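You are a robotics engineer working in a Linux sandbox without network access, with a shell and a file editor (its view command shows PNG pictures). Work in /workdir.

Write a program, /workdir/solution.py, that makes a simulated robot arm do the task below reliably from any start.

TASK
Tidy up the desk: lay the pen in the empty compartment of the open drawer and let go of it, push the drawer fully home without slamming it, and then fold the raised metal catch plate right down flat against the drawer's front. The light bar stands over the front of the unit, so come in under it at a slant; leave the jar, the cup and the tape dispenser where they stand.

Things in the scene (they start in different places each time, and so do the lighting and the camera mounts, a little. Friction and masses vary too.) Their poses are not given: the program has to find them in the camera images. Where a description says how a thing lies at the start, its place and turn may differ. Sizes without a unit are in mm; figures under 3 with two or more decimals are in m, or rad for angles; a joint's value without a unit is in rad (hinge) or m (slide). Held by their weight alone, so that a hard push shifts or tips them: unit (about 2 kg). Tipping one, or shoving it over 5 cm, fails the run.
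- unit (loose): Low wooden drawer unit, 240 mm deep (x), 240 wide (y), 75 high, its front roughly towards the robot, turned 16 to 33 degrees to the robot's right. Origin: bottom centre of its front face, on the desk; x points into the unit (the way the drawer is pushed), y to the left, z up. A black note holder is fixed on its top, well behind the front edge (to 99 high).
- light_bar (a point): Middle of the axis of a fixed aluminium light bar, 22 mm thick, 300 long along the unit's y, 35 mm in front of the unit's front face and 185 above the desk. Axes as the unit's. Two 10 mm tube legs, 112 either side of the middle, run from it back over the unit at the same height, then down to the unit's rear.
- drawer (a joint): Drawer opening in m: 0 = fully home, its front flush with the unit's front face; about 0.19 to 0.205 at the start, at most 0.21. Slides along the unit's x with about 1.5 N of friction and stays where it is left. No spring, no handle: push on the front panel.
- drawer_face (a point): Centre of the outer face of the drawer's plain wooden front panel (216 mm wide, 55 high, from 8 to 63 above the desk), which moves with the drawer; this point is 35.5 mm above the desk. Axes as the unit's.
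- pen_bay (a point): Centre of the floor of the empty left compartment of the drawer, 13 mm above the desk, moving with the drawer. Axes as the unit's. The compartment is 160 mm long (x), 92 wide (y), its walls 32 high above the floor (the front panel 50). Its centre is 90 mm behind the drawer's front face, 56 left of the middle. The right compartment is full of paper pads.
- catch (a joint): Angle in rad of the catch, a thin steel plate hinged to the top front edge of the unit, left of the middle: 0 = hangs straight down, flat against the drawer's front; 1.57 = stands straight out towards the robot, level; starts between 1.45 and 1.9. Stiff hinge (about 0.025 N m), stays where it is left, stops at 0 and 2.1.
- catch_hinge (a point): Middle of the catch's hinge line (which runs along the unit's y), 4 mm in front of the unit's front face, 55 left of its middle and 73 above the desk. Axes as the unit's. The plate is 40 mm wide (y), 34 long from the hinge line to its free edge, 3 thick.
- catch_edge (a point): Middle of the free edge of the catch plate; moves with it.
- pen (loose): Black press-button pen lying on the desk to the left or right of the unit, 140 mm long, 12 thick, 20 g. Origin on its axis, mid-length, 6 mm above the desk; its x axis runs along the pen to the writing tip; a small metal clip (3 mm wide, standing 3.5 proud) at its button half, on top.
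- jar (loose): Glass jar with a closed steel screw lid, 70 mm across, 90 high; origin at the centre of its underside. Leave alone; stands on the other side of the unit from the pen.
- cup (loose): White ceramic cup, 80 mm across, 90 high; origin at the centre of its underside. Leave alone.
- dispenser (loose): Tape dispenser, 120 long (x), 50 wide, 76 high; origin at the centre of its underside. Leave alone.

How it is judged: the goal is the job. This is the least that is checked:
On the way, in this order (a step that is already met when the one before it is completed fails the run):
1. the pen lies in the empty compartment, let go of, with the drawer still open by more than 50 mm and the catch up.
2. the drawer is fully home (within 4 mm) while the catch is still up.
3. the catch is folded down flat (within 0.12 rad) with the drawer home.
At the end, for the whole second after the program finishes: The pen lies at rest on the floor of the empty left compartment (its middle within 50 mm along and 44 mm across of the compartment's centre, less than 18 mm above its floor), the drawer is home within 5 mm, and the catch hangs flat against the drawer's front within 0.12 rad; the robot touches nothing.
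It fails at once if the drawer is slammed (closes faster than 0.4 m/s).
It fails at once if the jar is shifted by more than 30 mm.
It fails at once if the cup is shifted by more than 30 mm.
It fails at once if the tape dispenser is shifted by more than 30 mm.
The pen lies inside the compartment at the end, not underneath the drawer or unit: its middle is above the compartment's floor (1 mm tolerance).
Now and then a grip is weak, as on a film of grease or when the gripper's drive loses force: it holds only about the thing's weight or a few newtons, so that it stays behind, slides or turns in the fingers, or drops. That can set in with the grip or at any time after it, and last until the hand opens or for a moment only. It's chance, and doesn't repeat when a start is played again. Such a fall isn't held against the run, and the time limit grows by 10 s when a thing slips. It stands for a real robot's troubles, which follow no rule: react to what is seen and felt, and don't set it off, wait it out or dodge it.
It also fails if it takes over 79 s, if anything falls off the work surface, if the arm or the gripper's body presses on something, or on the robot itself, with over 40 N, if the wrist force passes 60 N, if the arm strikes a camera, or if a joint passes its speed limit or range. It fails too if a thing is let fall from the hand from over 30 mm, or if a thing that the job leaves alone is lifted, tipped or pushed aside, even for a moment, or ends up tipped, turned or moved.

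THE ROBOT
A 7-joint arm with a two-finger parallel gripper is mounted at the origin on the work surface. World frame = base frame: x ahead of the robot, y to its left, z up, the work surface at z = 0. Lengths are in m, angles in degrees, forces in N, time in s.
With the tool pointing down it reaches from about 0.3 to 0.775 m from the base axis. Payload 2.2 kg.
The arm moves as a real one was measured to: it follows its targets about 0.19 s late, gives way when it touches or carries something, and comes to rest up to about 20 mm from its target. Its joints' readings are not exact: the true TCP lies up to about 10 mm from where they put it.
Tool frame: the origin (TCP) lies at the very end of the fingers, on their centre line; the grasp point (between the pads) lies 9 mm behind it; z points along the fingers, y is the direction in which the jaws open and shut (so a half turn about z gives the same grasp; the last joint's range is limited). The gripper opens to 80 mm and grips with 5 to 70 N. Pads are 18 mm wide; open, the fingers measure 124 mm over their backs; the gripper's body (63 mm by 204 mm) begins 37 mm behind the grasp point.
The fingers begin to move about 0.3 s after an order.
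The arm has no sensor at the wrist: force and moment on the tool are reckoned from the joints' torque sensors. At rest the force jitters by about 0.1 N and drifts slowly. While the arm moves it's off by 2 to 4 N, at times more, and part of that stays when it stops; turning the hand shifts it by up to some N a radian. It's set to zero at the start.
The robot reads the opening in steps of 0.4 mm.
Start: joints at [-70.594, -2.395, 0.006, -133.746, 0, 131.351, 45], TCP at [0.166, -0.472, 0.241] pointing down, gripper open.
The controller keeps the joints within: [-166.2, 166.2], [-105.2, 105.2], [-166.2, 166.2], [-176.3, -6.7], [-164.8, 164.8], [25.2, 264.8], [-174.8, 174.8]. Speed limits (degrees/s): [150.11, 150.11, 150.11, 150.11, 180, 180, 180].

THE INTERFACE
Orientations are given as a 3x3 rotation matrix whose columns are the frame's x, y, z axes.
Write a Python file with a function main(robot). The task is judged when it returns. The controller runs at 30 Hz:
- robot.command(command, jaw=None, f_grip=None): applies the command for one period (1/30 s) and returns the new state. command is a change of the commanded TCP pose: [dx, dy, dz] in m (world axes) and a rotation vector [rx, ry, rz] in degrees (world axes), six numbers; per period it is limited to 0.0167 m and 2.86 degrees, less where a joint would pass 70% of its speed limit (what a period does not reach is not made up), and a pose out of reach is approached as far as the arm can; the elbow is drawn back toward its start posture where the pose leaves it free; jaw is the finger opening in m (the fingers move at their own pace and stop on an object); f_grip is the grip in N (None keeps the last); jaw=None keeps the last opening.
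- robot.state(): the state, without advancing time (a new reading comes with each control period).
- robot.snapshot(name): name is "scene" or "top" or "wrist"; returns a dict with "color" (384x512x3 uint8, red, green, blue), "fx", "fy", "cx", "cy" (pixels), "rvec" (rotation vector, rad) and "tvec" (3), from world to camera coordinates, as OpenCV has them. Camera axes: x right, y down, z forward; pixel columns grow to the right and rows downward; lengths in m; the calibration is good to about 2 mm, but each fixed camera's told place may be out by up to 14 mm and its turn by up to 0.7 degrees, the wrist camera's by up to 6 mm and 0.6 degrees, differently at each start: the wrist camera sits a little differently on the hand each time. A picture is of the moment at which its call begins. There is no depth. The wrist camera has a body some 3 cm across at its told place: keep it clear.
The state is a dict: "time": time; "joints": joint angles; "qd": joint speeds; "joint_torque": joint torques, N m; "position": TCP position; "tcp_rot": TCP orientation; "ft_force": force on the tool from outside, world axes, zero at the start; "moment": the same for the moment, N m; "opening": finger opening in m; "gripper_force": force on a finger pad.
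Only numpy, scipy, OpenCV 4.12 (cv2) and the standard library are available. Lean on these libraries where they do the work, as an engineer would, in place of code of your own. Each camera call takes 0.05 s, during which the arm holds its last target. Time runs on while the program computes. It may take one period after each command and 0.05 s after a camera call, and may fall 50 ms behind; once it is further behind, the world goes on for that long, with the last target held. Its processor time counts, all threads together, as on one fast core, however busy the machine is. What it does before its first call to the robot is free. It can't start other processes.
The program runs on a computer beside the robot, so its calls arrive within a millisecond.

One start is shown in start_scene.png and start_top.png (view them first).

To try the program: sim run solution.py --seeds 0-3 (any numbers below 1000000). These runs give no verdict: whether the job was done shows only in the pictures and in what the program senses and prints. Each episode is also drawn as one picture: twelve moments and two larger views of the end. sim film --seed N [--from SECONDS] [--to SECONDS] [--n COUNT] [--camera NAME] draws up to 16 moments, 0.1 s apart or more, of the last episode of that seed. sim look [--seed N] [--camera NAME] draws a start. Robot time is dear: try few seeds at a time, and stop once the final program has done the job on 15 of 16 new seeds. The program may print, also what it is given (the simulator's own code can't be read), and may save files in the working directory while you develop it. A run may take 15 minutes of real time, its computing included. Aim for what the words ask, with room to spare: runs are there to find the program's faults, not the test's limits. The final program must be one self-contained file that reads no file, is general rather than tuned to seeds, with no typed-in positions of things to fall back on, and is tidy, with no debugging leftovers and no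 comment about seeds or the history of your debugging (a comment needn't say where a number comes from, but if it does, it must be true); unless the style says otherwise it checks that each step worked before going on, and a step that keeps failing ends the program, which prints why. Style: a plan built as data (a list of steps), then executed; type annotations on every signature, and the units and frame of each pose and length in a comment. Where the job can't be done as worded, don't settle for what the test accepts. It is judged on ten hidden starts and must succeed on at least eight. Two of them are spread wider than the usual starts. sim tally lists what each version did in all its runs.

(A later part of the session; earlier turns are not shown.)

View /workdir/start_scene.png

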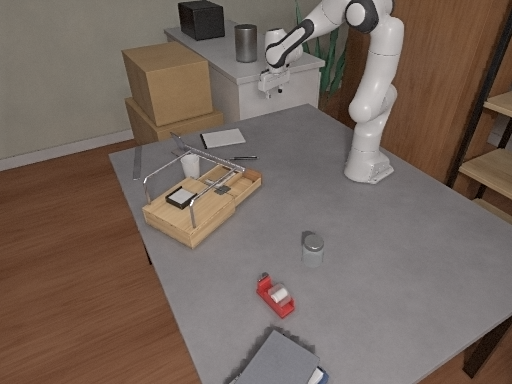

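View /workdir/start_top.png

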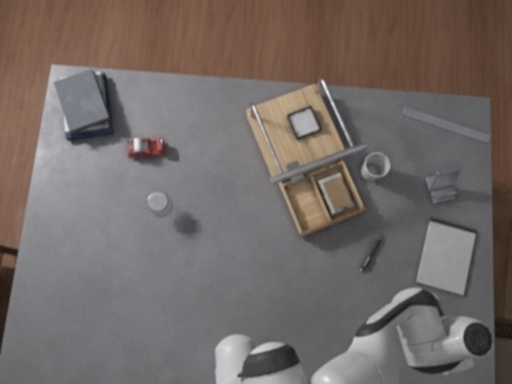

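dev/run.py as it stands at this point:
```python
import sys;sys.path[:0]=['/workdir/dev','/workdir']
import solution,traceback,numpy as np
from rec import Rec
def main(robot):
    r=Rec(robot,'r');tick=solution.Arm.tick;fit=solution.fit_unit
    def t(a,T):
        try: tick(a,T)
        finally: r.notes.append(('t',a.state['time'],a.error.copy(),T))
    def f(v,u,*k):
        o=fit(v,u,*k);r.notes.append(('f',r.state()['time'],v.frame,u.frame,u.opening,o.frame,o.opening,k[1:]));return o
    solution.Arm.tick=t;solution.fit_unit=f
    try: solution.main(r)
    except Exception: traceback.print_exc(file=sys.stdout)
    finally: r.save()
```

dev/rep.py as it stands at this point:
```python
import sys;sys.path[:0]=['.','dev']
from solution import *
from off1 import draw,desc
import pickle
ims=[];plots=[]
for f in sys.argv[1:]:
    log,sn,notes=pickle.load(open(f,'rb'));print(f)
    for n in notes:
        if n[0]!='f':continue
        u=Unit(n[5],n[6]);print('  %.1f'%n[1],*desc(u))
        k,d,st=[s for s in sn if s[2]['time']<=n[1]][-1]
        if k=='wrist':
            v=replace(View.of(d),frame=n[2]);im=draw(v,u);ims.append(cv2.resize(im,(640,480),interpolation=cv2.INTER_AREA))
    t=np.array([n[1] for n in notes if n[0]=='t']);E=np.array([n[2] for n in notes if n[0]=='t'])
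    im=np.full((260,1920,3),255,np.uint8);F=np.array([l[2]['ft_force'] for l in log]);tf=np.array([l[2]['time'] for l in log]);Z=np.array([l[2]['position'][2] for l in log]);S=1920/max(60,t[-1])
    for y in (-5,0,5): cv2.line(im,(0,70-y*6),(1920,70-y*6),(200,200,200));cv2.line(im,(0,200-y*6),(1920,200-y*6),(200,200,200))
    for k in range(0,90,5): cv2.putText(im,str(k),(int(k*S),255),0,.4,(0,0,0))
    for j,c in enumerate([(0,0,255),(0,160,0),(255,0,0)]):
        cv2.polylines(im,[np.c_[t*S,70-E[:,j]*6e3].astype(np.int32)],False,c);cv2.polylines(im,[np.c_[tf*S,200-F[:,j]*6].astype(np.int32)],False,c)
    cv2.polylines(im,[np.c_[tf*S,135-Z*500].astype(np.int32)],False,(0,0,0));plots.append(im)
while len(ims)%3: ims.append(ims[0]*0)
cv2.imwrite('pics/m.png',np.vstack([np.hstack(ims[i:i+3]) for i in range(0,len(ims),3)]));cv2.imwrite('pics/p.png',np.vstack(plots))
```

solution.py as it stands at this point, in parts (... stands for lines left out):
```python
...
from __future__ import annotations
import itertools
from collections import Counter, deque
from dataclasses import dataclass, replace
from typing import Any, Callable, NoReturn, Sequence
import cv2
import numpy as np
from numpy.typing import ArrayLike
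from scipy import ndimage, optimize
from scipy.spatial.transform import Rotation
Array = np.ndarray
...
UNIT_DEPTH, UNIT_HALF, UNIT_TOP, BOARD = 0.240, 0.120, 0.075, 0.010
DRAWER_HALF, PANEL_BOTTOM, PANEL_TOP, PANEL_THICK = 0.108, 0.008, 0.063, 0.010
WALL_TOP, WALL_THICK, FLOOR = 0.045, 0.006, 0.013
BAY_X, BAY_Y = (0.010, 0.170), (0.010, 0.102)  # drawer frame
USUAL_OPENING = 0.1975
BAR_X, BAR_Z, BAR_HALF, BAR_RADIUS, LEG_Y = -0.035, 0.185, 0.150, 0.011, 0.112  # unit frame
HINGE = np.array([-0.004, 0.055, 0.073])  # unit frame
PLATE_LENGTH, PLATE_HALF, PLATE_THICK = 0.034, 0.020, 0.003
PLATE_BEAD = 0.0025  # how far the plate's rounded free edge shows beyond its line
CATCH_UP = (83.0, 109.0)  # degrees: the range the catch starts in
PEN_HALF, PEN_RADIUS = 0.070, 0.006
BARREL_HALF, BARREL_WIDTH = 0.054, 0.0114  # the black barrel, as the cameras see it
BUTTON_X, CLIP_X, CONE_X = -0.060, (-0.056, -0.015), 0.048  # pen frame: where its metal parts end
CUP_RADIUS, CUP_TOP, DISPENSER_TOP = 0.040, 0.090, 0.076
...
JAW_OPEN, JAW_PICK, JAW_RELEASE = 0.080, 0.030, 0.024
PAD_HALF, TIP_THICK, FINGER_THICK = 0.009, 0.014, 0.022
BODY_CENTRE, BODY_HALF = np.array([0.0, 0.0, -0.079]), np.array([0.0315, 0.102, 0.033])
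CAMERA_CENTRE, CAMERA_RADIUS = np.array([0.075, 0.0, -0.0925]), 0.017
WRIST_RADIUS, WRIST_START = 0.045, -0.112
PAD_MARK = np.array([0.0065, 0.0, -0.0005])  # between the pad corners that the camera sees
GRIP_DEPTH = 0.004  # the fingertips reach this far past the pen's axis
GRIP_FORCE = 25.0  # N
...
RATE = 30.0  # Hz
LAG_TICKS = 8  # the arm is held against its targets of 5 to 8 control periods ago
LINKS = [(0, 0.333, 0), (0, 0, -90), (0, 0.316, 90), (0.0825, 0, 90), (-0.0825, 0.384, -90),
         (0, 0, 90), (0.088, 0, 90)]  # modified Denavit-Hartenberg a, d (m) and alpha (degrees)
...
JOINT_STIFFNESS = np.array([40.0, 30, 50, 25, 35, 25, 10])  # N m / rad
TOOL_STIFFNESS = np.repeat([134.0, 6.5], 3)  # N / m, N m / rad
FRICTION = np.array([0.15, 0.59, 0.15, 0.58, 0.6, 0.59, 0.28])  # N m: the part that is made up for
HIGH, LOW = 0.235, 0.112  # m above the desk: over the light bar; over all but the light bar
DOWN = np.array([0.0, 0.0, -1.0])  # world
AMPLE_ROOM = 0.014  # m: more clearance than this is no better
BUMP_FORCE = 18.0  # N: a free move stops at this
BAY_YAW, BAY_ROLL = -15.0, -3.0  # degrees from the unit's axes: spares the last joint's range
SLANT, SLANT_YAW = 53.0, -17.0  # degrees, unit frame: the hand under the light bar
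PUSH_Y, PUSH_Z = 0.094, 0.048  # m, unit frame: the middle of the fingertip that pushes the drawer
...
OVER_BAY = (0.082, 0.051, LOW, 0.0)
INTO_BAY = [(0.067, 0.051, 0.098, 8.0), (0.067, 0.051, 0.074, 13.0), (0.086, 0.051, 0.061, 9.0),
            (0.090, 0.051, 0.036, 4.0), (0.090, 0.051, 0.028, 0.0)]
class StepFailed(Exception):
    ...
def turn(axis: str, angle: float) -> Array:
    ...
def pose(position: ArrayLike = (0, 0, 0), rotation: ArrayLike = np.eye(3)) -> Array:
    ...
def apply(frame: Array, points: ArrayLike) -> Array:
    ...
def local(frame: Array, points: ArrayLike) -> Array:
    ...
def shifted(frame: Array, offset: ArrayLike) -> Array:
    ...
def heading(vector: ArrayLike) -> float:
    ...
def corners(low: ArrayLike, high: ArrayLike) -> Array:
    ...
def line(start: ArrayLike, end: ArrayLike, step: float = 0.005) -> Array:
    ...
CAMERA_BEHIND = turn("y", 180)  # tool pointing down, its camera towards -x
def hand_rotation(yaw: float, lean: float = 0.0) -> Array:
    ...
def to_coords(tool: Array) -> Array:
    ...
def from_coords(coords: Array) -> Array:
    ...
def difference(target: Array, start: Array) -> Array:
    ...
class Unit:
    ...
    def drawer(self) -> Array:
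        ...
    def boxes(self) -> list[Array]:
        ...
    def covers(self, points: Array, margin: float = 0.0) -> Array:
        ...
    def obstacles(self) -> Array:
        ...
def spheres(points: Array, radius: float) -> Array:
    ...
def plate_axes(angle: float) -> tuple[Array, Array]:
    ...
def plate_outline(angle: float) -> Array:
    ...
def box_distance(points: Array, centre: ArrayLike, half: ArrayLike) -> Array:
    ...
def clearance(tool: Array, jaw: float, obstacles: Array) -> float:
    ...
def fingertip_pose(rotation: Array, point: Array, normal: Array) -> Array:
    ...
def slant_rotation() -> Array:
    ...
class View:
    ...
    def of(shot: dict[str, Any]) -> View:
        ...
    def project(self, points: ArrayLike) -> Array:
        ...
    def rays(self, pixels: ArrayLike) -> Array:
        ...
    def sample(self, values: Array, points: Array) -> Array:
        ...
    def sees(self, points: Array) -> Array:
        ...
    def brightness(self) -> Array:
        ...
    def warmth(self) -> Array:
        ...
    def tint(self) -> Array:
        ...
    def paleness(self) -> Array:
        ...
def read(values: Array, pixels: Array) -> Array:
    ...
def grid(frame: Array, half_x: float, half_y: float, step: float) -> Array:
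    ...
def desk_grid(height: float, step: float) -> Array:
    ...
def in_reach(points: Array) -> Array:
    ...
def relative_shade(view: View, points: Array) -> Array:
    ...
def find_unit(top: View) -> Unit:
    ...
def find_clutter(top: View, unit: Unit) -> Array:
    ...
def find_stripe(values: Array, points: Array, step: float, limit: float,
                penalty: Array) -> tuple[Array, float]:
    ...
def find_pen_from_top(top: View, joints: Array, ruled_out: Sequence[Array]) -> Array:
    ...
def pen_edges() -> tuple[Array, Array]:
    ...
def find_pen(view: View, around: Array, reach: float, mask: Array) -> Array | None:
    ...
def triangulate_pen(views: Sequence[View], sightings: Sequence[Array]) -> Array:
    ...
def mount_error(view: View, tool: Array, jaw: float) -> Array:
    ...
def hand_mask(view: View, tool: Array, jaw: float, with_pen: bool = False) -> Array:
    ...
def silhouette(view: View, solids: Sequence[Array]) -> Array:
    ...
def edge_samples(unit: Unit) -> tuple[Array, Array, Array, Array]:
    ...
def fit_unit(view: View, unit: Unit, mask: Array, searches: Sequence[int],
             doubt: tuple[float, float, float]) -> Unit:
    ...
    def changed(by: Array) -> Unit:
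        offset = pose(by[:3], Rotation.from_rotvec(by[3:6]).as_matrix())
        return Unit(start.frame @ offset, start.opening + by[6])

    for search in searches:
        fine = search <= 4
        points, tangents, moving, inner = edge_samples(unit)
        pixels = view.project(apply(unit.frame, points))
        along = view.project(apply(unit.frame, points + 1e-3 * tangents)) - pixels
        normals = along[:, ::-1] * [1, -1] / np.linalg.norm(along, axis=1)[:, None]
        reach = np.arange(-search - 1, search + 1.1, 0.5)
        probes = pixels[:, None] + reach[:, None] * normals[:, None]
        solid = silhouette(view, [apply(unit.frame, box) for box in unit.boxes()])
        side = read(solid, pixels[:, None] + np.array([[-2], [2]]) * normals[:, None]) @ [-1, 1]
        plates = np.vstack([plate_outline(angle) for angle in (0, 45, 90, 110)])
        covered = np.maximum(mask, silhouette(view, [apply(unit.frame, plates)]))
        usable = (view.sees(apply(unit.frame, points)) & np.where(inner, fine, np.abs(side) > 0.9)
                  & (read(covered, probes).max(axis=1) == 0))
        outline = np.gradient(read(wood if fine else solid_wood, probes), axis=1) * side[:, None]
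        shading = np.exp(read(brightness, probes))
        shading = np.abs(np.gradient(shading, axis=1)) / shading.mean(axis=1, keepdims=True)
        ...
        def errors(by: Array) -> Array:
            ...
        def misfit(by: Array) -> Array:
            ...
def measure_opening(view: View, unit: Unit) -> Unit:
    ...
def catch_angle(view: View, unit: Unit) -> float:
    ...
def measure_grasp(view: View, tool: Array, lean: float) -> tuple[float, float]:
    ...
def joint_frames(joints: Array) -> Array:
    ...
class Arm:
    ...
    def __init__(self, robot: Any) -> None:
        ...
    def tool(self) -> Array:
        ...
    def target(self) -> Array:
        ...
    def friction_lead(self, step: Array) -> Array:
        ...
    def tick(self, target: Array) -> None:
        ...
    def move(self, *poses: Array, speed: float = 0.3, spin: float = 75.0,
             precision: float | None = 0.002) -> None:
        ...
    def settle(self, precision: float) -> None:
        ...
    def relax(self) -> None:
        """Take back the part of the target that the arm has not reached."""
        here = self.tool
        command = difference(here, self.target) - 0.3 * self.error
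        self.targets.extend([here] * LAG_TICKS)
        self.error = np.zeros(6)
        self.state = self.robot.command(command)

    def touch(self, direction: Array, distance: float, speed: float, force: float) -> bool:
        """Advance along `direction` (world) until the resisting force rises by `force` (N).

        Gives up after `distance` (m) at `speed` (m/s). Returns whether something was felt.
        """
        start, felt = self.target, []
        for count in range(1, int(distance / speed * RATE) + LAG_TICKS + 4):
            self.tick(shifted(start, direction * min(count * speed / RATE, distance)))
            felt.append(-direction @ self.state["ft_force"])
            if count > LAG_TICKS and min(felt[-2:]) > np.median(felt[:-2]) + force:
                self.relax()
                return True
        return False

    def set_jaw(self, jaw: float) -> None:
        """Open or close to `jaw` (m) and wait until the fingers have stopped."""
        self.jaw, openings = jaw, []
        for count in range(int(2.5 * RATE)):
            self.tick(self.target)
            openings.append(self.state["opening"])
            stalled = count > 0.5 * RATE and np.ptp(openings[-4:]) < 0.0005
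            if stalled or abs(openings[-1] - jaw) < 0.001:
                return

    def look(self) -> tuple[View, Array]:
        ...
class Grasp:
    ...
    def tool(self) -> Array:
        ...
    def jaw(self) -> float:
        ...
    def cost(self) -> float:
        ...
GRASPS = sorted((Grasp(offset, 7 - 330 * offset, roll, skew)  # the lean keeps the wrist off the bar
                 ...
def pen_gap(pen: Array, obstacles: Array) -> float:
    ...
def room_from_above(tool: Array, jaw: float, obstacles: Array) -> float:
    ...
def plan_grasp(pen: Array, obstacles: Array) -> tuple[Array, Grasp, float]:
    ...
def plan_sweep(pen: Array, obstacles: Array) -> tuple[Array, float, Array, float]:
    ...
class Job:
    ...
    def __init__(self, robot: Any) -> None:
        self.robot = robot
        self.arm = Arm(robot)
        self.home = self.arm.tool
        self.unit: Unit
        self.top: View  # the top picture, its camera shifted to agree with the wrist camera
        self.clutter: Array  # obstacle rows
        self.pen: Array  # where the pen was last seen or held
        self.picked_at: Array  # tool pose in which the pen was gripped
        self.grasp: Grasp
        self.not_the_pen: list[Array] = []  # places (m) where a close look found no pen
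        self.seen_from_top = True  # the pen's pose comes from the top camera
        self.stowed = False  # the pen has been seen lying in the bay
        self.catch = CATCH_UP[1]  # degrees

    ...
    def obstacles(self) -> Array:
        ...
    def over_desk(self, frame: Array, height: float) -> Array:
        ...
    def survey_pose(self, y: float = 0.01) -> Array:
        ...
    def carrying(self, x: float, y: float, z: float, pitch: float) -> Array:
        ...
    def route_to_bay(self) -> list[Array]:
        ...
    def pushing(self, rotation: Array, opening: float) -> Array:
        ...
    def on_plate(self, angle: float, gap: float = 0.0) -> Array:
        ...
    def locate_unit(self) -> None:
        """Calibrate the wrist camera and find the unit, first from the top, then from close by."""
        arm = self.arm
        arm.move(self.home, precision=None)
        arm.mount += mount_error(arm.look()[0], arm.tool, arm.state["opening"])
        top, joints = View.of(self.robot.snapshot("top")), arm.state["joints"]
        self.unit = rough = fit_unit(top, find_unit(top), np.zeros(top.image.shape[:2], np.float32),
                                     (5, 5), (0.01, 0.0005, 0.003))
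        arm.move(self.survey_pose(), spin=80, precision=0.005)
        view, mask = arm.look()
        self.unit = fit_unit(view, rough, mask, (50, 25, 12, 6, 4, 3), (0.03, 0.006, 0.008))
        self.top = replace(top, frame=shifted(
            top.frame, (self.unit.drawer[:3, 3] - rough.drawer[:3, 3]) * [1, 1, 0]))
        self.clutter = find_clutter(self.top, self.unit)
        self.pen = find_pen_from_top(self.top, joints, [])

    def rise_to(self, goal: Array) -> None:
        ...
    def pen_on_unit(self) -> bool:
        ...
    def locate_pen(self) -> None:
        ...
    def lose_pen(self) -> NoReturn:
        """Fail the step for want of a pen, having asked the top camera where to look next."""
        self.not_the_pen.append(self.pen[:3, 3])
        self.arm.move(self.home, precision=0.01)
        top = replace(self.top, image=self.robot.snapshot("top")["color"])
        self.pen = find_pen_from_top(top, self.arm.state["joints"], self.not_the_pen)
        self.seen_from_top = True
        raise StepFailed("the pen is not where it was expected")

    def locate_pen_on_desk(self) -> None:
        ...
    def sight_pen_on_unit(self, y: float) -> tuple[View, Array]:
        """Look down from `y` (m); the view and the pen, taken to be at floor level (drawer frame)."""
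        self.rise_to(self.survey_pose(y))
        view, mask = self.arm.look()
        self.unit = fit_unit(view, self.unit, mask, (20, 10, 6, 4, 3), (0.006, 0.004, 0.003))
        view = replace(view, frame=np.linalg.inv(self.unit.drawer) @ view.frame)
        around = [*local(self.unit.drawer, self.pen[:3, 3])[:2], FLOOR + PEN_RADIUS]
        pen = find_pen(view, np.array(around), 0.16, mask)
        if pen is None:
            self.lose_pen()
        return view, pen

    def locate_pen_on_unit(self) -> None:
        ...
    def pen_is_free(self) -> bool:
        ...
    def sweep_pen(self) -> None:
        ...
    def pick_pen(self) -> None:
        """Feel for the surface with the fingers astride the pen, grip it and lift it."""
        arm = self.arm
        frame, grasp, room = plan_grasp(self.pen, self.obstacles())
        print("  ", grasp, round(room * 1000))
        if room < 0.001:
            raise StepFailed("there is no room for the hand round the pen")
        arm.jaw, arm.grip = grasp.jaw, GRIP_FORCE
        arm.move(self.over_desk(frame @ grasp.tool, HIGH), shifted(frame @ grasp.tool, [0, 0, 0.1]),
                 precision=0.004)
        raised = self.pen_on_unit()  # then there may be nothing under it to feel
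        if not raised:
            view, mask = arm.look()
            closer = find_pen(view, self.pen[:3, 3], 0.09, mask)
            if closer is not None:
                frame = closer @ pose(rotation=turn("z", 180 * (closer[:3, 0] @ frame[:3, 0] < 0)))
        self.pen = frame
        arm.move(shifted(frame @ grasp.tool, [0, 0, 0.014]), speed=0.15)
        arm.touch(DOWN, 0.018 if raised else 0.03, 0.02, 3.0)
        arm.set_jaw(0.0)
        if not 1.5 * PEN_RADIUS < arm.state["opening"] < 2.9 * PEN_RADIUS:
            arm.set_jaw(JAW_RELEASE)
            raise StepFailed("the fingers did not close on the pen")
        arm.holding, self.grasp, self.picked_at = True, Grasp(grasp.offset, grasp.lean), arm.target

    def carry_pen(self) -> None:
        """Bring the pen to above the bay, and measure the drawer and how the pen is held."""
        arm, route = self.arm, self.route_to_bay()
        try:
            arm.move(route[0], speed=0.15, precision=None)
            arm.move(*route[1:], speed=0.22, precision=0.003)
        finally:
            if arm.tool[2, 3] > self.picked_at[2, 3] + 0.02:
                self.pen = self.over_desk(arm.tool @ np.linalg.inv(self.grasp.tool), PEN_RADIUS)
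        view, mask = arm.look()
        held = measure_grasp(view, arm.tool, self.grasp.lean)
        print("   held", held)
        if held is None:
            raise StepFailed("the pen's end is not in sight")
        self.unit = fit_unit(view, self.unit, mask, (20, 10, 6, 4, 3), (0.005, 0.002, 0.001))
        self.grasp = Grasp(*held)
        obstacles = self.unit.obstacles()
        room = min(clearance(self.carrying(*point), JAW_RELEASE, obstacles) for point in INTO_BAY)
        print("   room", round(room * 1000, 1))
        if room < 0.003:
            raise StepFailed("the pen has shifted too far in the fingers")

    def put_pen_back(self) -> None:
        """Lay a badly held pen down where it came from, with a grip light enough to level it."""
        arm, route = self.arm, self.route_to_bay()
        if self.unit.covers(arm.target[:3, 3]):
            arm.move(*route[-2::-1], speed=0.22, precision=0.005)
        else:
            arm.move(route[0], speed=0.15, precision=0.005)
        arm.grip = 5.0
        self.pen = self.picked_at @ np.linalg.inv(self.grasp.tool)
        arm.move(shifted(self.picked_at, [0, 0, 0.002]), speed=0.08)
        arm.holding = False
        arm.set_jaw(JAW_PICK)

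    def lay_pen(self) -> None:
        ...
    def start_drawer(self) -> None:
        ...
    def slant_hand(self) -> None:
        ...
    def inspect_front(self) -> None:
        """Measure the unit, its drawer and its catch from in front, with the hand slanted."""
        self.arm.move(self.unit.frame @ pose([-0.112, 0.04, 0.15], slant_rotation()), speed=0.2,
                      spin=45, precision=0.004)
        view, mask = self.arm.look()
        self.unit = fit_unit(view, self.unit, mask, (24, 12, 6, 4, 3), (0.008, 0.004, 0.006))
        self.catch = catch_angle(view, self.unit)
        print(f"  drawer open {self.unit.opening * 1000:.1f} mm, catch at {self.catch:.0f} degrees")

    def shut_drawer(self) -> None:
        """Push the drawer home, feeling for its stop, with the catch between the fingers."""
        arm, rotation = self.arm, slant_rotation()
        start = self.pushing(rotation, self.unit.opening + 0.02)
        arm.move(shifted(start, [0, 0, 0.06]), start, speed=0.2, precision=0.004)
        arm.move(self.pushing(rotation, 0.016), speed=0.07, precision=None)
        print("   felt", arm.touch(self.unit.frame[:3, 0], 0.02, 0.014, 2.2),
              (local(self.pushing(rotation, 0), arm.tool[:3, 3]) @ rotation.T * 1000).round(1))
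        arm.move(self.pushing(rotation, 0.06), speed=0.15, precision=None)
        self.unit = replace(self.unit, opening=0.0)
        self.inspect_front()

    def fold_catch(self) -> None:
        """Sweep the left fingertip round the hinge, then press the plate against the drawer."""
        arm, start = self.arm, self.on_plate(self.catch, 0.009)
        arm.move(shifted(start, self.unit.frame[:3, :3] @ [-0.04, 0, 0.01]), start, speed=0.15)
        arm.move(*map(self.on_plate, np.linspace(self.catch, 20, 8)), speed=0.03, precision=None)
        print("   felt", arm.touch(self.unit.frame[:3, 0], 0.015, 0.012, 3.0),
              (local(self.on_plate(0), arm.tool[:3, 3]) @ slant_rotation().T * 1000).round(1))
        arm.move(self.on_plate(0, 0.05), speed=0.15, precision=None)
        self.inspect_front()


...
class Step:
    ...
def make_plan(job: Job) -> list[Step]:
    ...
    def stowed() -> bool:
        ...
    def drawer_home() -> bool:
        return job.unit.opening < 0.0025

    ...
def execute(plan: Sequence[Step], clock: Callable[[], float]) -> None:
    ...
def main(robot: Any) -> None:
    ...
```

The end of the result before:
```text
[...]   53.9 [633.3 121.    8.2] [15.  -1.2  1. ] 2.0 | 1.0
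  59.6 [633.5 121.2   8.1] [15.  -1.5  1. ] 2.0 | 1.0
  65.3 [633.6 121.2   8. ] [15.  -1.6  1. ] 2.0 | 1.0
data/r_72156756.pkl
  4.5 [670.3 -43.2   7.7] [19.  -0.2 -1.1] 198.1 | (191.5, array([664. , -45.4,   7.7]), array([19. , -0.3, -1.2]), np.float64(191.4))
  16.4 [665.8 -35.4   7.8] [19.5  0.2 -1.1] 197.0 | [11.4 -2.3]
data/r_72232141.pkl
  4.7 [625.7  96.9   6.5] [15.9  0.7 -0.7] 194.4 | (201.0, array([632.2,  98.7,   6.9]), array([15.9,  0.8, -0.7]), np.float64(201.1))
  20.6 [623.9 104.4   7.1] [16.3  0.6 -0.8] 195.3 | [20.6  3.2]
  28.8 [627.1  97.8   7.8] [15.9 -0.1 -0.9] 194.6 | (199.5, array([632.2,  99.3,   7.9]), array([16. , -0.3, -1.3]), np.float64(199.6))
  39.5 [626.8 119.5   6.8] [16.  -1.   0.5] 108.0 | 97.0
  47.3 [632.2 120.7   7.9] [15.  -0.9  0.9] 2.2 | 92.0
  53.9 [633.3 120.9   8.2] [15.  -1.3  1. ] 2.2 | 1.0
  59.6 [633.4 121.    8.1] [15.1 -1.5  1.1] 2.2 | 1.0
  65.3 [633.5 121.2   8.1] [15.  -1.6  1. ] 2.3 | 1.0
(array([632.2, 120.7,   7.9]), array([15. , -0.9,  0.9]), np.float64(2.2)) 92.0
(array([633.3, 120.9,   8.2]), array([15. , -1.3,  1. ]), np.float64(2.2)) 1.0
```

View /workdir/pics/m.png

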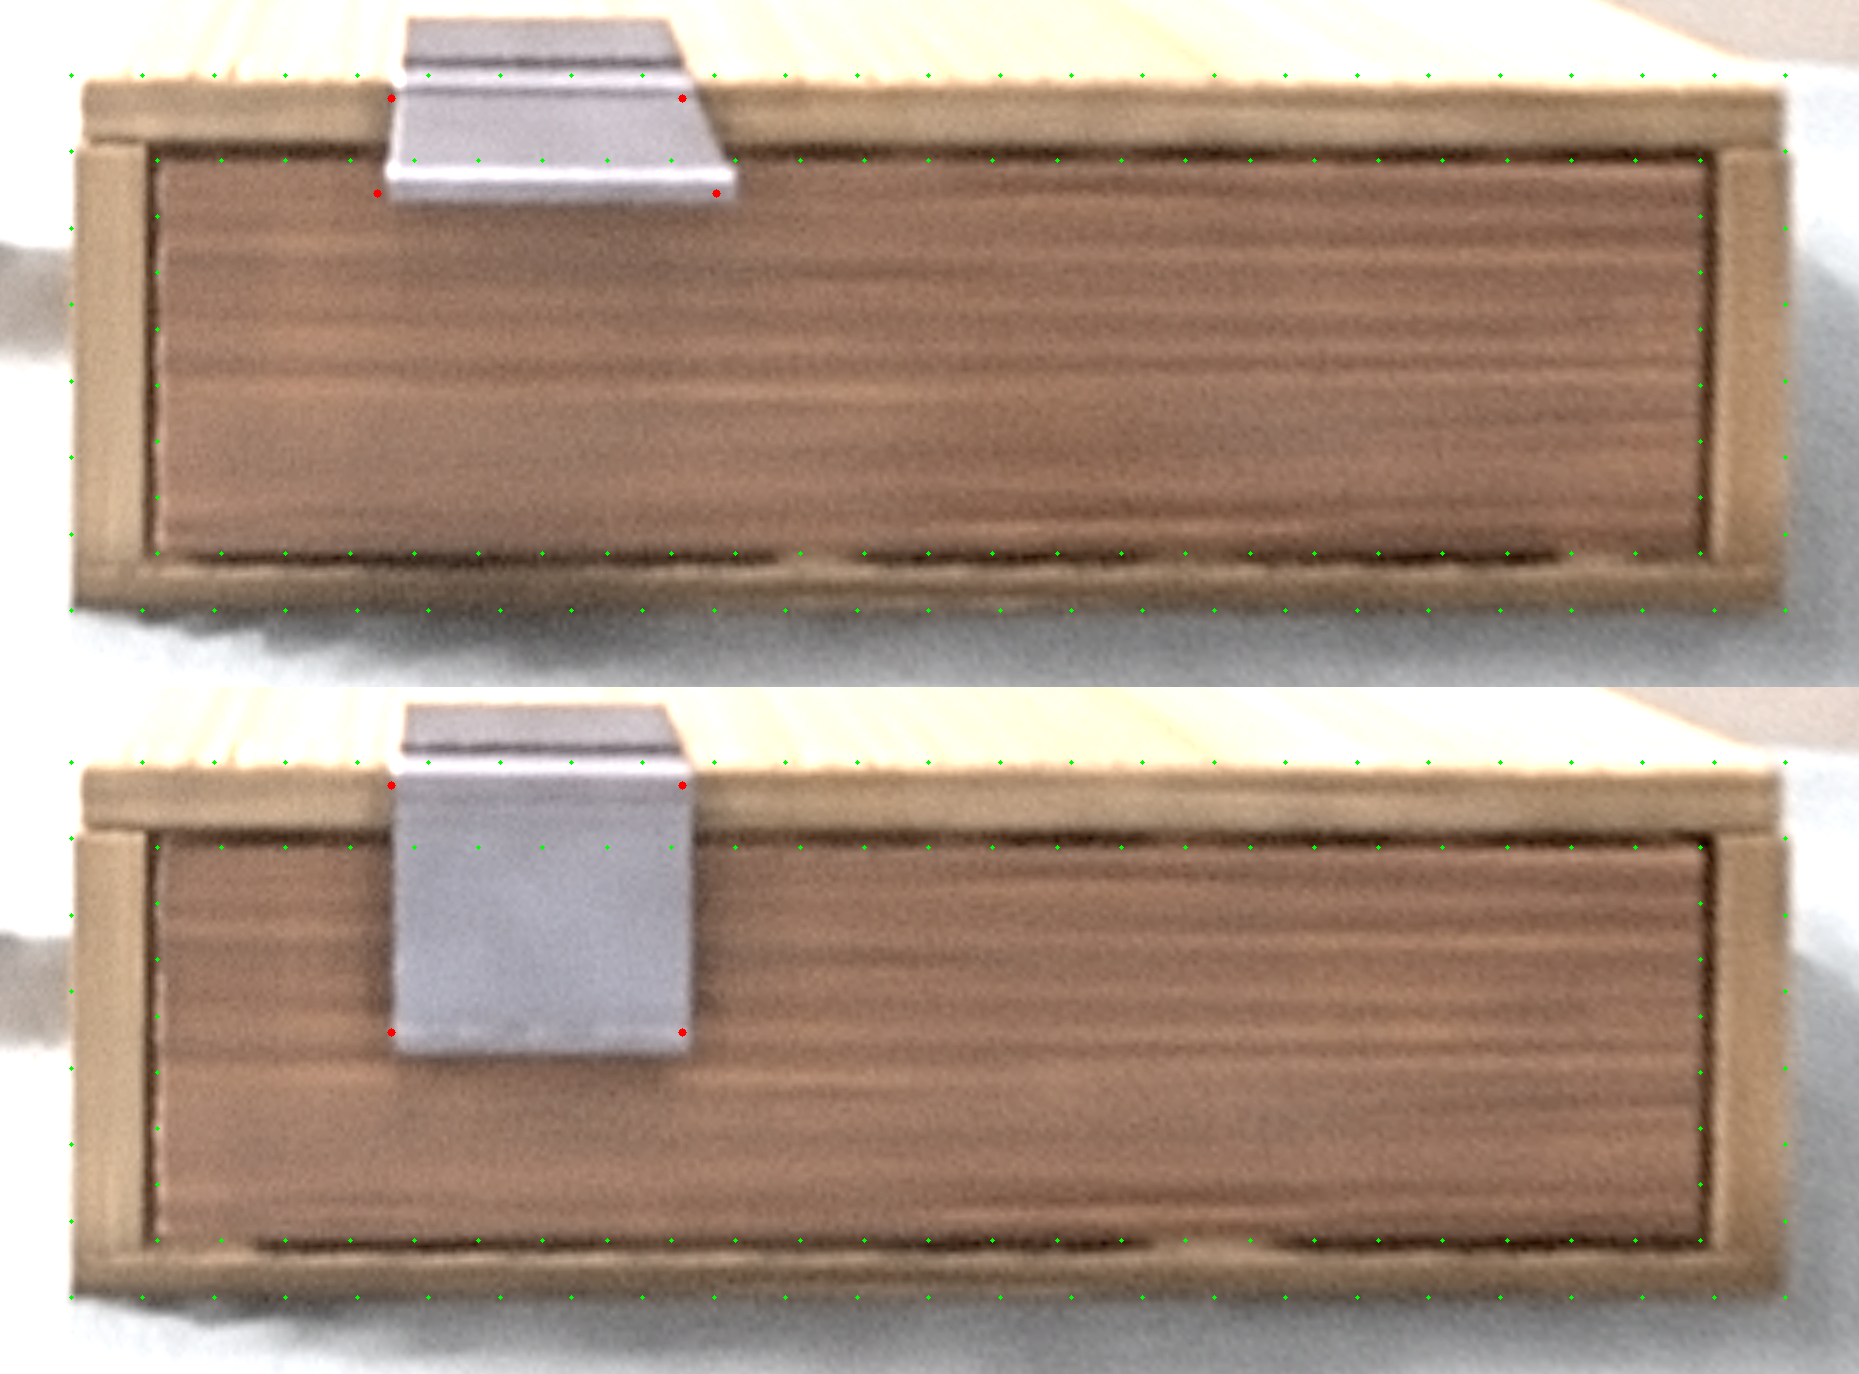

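```bash
cd /workdir && python3 - <<'E'
s=open('solution.py').read()
def rep(a,b,n=1):
    global s
    assert s.count(a)==n,(s.count(a),a)
    s=s.replace(a,b)
def between(a,b,new):
    global s
    i=s.index(a);j=s.index(b,i);s=s[:i]+new+s[j:]
rep('''shading = np.exp(read(brightness, probes))
        shading = np.abs(np.gradient(shading, axis=1)) / shading.mean(axis=1, keepdims=True)''','shading = np.abs(np.gradient(read(brightness, probes), axis=1))')
between('    def touch(self','    def set_jaw','''    def touch(self, direction: Array, distance: float, speed: float, force: float,
              by_pads: bool = False) -> bool:
        """Advance along `direction` (world) until the resisting force rises by `force` (N).

        Gives up after `distance` (m) at `speed` (m/s). Returns whether something was felt.
        With `by_pads`, the open fingers' own force reading, which is the steadier one, is used.
        """
        start, felt = self.target, []
        for count in range(1, int(distance / speed * RATE) + LAG_TICKS + 4):
            self.tick(shifted(start, direction * min(count * speed / RATE, distance)))
            wrist = -direction @ self.state["ft_force"]
            felt.append([wrist / (3 if by_pads else 1), self.state["gripper_force"] * by_pads])
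            if count > LAG_TICKS:
                rise = np.min(felt[-2:], axis=0) - np.median(felt[:-2], axis=0)
                if rise.max() > force:
                    self.relax()
                    return True
        return False

''')
between('    def touch(self','    def set_jaw','''    def touch(self, direction: Array, distance: float, speed: float, wrist_rise: float,
              pad_rise: float = np.inf) -> bool:
        """Advance along `direction` (world) until something is felt, and say whether it was.

        That is when the resisting force at the wrist, or the steadier force on the pads, rises by
        the given amount (N). Gives up after `distance` (m) at `speed` (m/s).
        """
        start, felt = self.target, []
        for count in range(1, int(distance / speed * RATE) + LAG_TICKS + 4):
            self.tick(shifted(start, direction * min(count * speed / RATE, distance)))
            felt.append([-direction @ self.state["ft_force"], self.state["gripper_force"]])
            if count > LAG_TICKS:
                rise = np.min(felt[-2:], axis=0) - np.median(felt[:-2], axis=0)
                if np.any(rise > [wrist_rise, pad_rise]):
                    self.relax()
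                    return True
        return False

''')
rep('''        self.unit = fit_unit(view, rough, mask, (50, 25, 12, 6, 4, 3), (0.03, 0.006, 0.008))
''','''        unit = fit_unit(view, rough, mask, (50, 25, 12, 6, 4), (0.03, 0.006, 0.008))
        self.unit = fit_unit(view, measure_opening(view, unit), mask, (4, 3), (0.003, 0.003, 0.001))
''')
rep('''        self.unit = fit_unit(view, self.unit, mask, (20, 10, 6, 4, 3), (0.006, 0.004, 0.003))
''','''        self.unit = fit_unit(view, self.unit, mask, (25, 12, 6, 4, 3), (0.006, 0.004, 0.002))
''')
rep('''        self.picked_at: Array  # tool pose in which the pen was gripped
''','''        self.picked_at: Array  # tool pose in which the pen was gripped
        self.picked_from: Array  # the pen's pose then
''')
rep('''        self.not_the_pen.append(self.pen[:3, 3])
''','''        if self.seen_from_top:
            self.not_the_pen.append(self.pen[:3, 3])
''')
rep('''        arm.holding, self.grasp, self.picked_at = True, Grasp(grasp.offset, grasp.lean), arm.target
''','''        arm.holding, self.grasp = True, Grasp(grasp.offset, grasp.lean)
        self.picked_at, self.picked_from = arm.target, arm.target @ np.linalg.inv(self.grasp.tool)
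''')
between('        held = measure_grasp(','    def put_pen_back','''        offset, sag = measure_grasp(view, arm.tool, self.grasp.lean)
        print("   held", round(offset * 1e3, 1), round(sag * 1e3, 1))
        if abs(offset - self.grasp.offset) > 0.012 or abs(sag) > 0.009:
            raise StepFailed("the pen has slid or turned in the fingers")
        self.grasp = replace(self.grasp, offset=offset)
        self.unit = fit_unit(view, self.unit, mask, (40, 20, 10, 6, 4, 3), (0.008, 0.002, 0.001))
        obstacles = self.unit.obstacles()
        print("   room", round(min(clearance(self.carrying(*point), JAW_RELEASE, obstacles) for point in INTO_BAY) * 1000, 1))

''')
rep('''        self.pen = self.picked_at @ np.linalg.inv(self.grasp.tool)
''','''        self.pen = self.picked_from
''')
rep("(24, 12, 6, 4, 3), (0.008, 0.004, 0.006))","(50, 25, 12, 6, 4, 3), (0.012, 0.004, 0.006))")
rep('''arm.touch(self.unit.frame[:3, 0], 0.02, 0.014, 2.2)''','arm.touch(self.unit.frame[:3, 0], 0.024, 0.014, 4.0, 0.5)')
rep('''arm.touch(self.unit.frame[:3, 0], 0.015, 0.012, 3.0)''','arm.touch(self.unit.frame[:3, 0], 0.018, 0.012, 4.0, 0.7)')
rep("job.unit.opening < 0.0025","job.unit.opening < 0.0035")
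open('solution.py','w').write(s)
E
rm -f data/old_*; for f in data/r_*; do mv $f ${f/r_/old_}; done; sim run dev/run.py --seeds 5-7
```

```text
seed 5: ran (49.45 s, 0.95 s of it while the program computed)
  peaks (forces smoothed over 0.04 s; joint_speed as a share of its limit): {'wrist_N': 9.12, 'joint_speed': 0.45}
  printed:
      4.8 s  done: find the unit
       pen score 3.11 other way 2.61
      7.0 s  done: find the pen
       Grasp(offset=0.015, lean=2.05, roll=0, skew=0) 14
       pen score 3.04 other way 2.60
     12.5 s  done: grip the pen
       held 13.6 -0.5
       room 10.9
     16.6 s  done: carry the pen
     21.9 s  done: lay the pen in the bay
       pen score 2.59 other way 2.57
       pen [[142.0, 33.0], [18.0, 66.0]]
     25.0 s  done: see the pen lie in the bay
     30.1 s  done: push the drawer half way
     33.2 s  done: slant the hand
      drawer open 107.4 mm, catch at 102 degrees
     34.8 s  done: see the catch stand up
       felt True [-5.4  1.7 -0.4]
      drawer open 2.2 mm, catch at 94 degrees
     41.7 s  done: push the drawer home
       felt True [-2.9 -2.3  3. ]
      drawer open 1.9 mm, catch at 0 degrees
     48.1 s  done: fold the catch
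    The desk is tidy.
    /workdir/data/r_77373517.pkl
seed 6: ran (50.96 s, 0.82 s of it while the program computed)
  peaks (forces smoothed over 0.04 s; joint_speed as a share of its limit): {'wrist_N': 10.15, 'joint_speed': 0.52}
  printed:
      5.1 s  done: find the unit
       pen score 3.35 other way 2.63
      7.3 s  done: find the pen
       Grasp(offset=0.004, lean=5.68, roll=0, skew=0) 14
       pen score 3.16 other way 2.19
     12.6 s  done: grip the pen
       held 1.6 -3.1
       room 9.6
     16.8 s  done: carry the pen
     22.1 s  done: lay the pen in the bay
       pen score 3.41 other way 2.38
       pen [[29.0, 64.0], [152.0, 31.0]]
     25.1 s  done: see the pen lie in the bay
     31.0 s  done: push the drawer half way
     34.1 s  done: slant the hand
      drawer open 105.3 mm, catch at 106 degrees
     35.5 s  done: see the catch stand up
       felt True [-0.2  1.1 -0.4]
      drawer open 2.2 mm, catch at 101 degrees
     42.8 s  done: push the drawer home
       felt True [-0.3 -0.6  2.5]
      drawer open 2.1 mm, catch at -1 degrees
     49.6 s  done: fold the catch
    The desk is tidy.
    /workdir/data/r_77372139.pkl
seed 7: ran (51.34 s, 0.78 s of it while the program computed)
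  peaks (forces smoothed over 0.04 s; joint_speed as a share of its limit): {'wrist_N': 8.98, 'joint_speed': 0.45}
  printed:
      5.2 s  done: find the unit
       pen score 3.41 other way 1.88
      7.4 s  done: find the pen
       Grasp(offset=0.004, lean=5.68, roll=0, skew=0) 14
       pen score 3.46 other way 2.66
     12.8 s  done: grip the pen
       held 1.4 2.3
       room 9.4
     17.3 s  done: carry the pen
     22.7 s  done: lay the pen in the bay
       pen score 3.09 other way 2.36
       pen [[29.0, 65.0], [153.0, 31.0]]
     25.8 s  done: see the pen lie in the bay
     31.7 s  done: push the drawer half way
     34.8 s  done: slant the hand
      drawer open 100.9 mm, catch at 110 degrees
     36.2 s  done: see the catch stand up
       felt True [-3.  -0.1 -0.4]
      drawer open 2.1 mm, catch at 106 degrees
     43.2 s  done: push the drawer home
       felt True [-1.7 -0.4  2.9]
      drawer open 2.3 mm, catch at 3 degrees
     50.0 s  done: fold the catch
    The desk is tidy.
    /workdir/data/r_77358552.pkl
seed 5 drawn, picture: /workdir/pics/film_11_5.png
seed 6 drawn, picture: /workdir/pics/film_11_6.png
seed 7 drawn, picture: /workdir/pics/film_11_7.png
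3 run
```

View /workdir/pics/film_11_7.png

```bash
cd /workdir && python3 dev/rep.py data/r_*.pkl
```

View /workdir/pics/p.png

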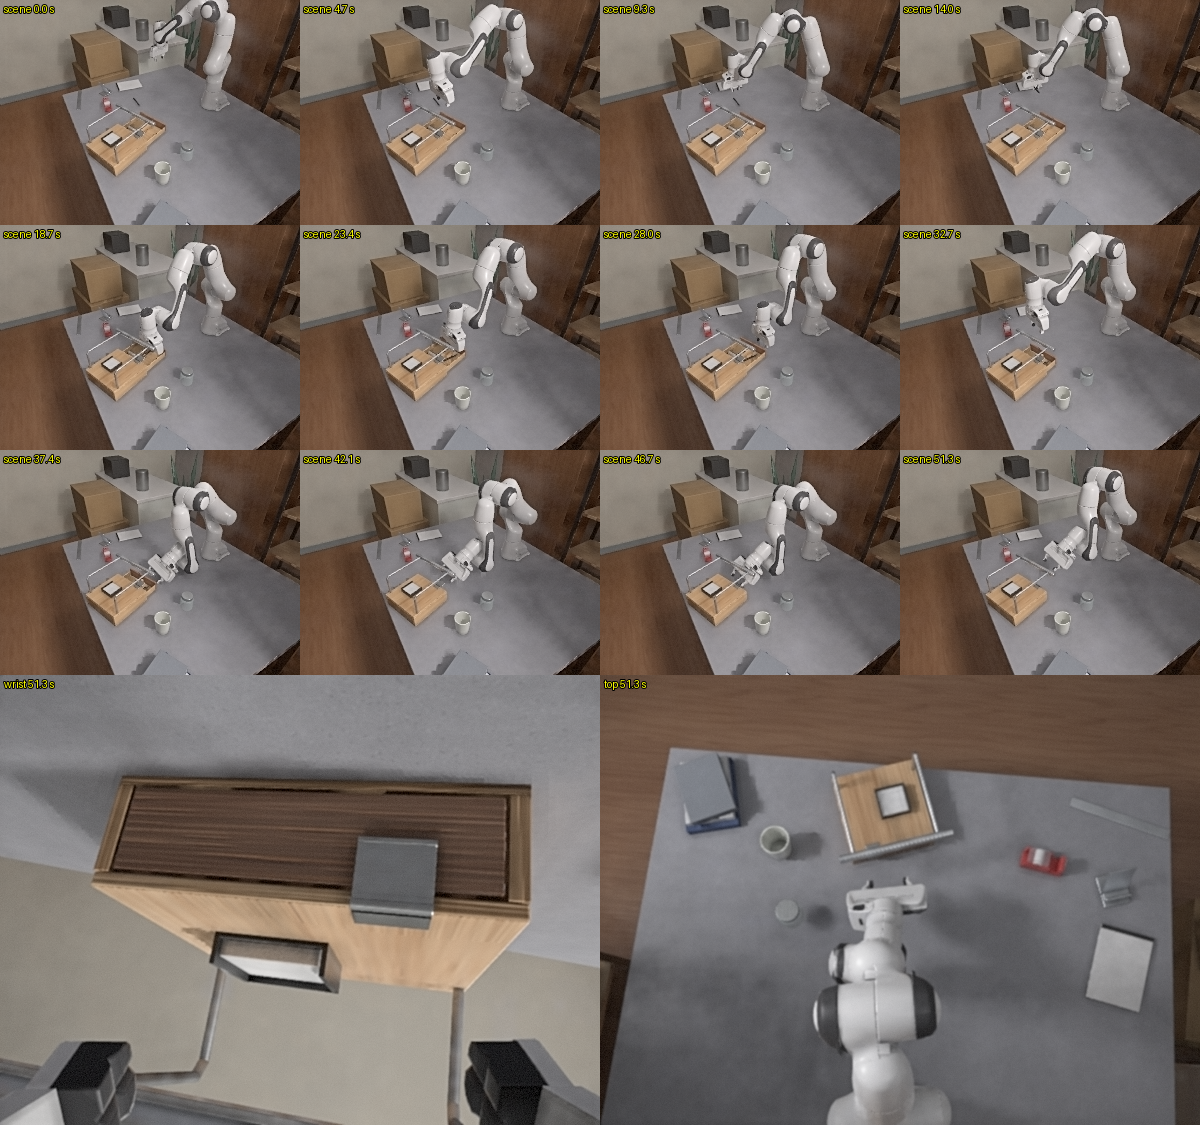

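```text
data/r_77358552.pkl
  0.6 [684.1  45.8  -0.1] [18.9 -0.  -0. ] 197.9
  4.9 [682.4  39.    7. ] [18.4 -0.6 -0.8] 194.5
  4.9 [682.6  39.2   7. ] [18.4 -0.7 -1. ] 194.7
  17.3 [679.1  46.9   8.2] [18.8 -0.9 -0.9] 195.1
  25.6 [682.6  40.5   7.8] [18.1 -0.8 -1.3] 193.8
  36.2 [679.5  59.9   9.9] [18.6 -1.8  0.5] 100.9
  43.2 [679.2  60.5   9.7] [18.8 -1.6  0.9] 2.1
  50.0 [679.4  60.1  10. ] [18.9 -1.6  0.9] 2.3
data/r_77372139.pkl
  0.6 [632.9  67.1  -0.1] [21.5  0.  -0. ] 198.0
  4.8 [641.2  66.1   7.7] [20.8 -0.4 -0. ] 198.1
  4.8 [642.3  66.5   8.1] [20.8 -0.5 -0.4] 199.2
  16.8 [639.   75.3   9.4] [21.2 -0.9 -0.4] 199.7
  25.0 [645.1  68.9  10.8] [20.4 -1.1 -0.6] 200.6
  35.5 [642.3  90.9   8. ] [21.3 -1.8  0.7] 105.3
  42.8 [642.7  90.7   8.6] [21.1 -1.6  1.1] 2.2
  49.6 [642.8  90.3   9. ] [21.1 -1.5  1.1] 2.1
data/r_77373517.pkl
  0.6 [661.9 -35.6  -0. ] [20.8  0.  -0. ] 197.7
  4.4 [669.7 -43.5   7.9] [19.  -0.2 -0.9] 197.5
  4.4 [663.8 -45.5   7.6] [19.  -0.3 -1.3] 191.1
  16.6 [662.5 -37.9   8.6] [19.2 -0.9 -1.3] 191.6
  24.8 [663.4 -44.6   9. ] [18.8 -0.8 -1.5] 191.0
  34.8 [662.6 -22.5   6.1] [18.7 -0.8 -1.1] 107.4
  41.6 [661.  -22.8   8.2] [18.4 -1.   0.5] 2.2
  48.1 [660.6 -23.8   8.8] [19.2 -1.2  1. ] 1.9
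```

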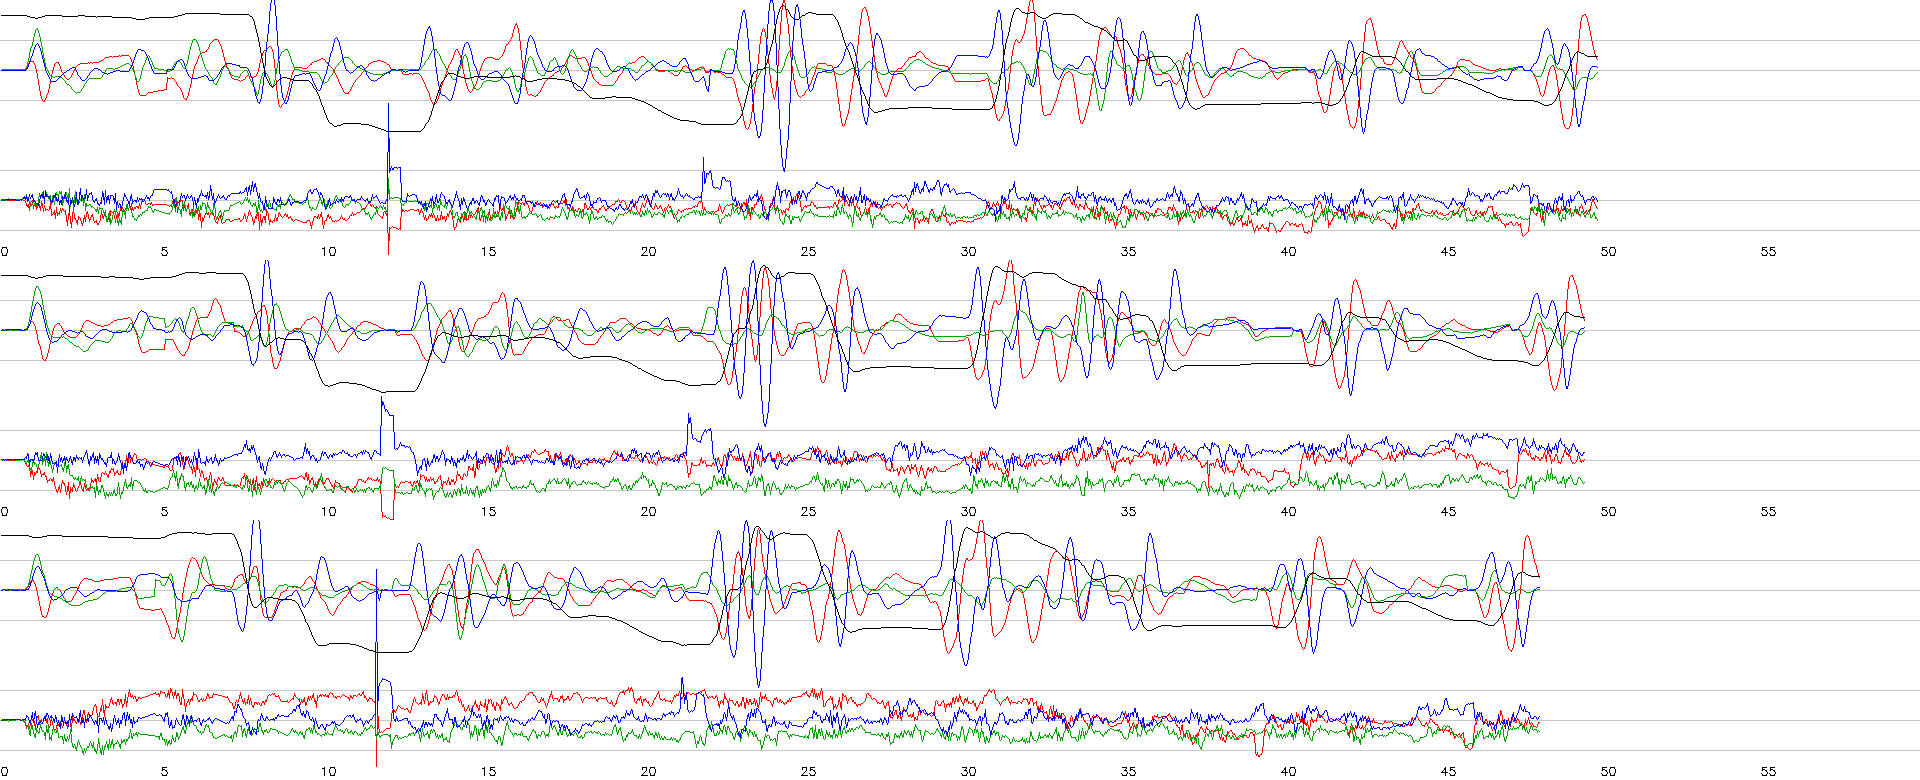

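```bash
cd /workdir && sim film --seed 7 --from 39.6 --to 48.9 --n 16 --camera wrist; python3 - <<'E'
import sys;sys.path[:0]=['.','dev']
from solution import *
u=Unit(pose(),0.)
for a in (83,90,100,109,115):
    O=spheres(np.vstack([line(*plate_outline(a)[i:i+2],.002) for i in range(3)]),.002)
    T=fingertip_pose(slant_rotation(),np.array([0,PUSH_Y,PUSH_Z]),np.array([-1.,0,0]))
    print(a,[round(clearance(shifted(T,d),.08,O)*1e3,1) for d in ([0,0,0],[.003,0,-.004],[0,-.006,0],[0,.006,0])])
print(T[:3,3])
E
```

```text
picture: /workdir/pics/part_0_7.png
83 [12.3, 7.6, 9.3, 13.1]
90 [9.6, 4.9, 8.2, 11.0]
100 [6.4, 1.7, 5.0, 7.8]
109 [4.4, -0.3, 3.0, 5.8]
115 [3.4, -1.3, 2.0, 4.8]
[-0.015474    0.04829921  0.05479233]
```

View /workdir/pics/part_0_7.png

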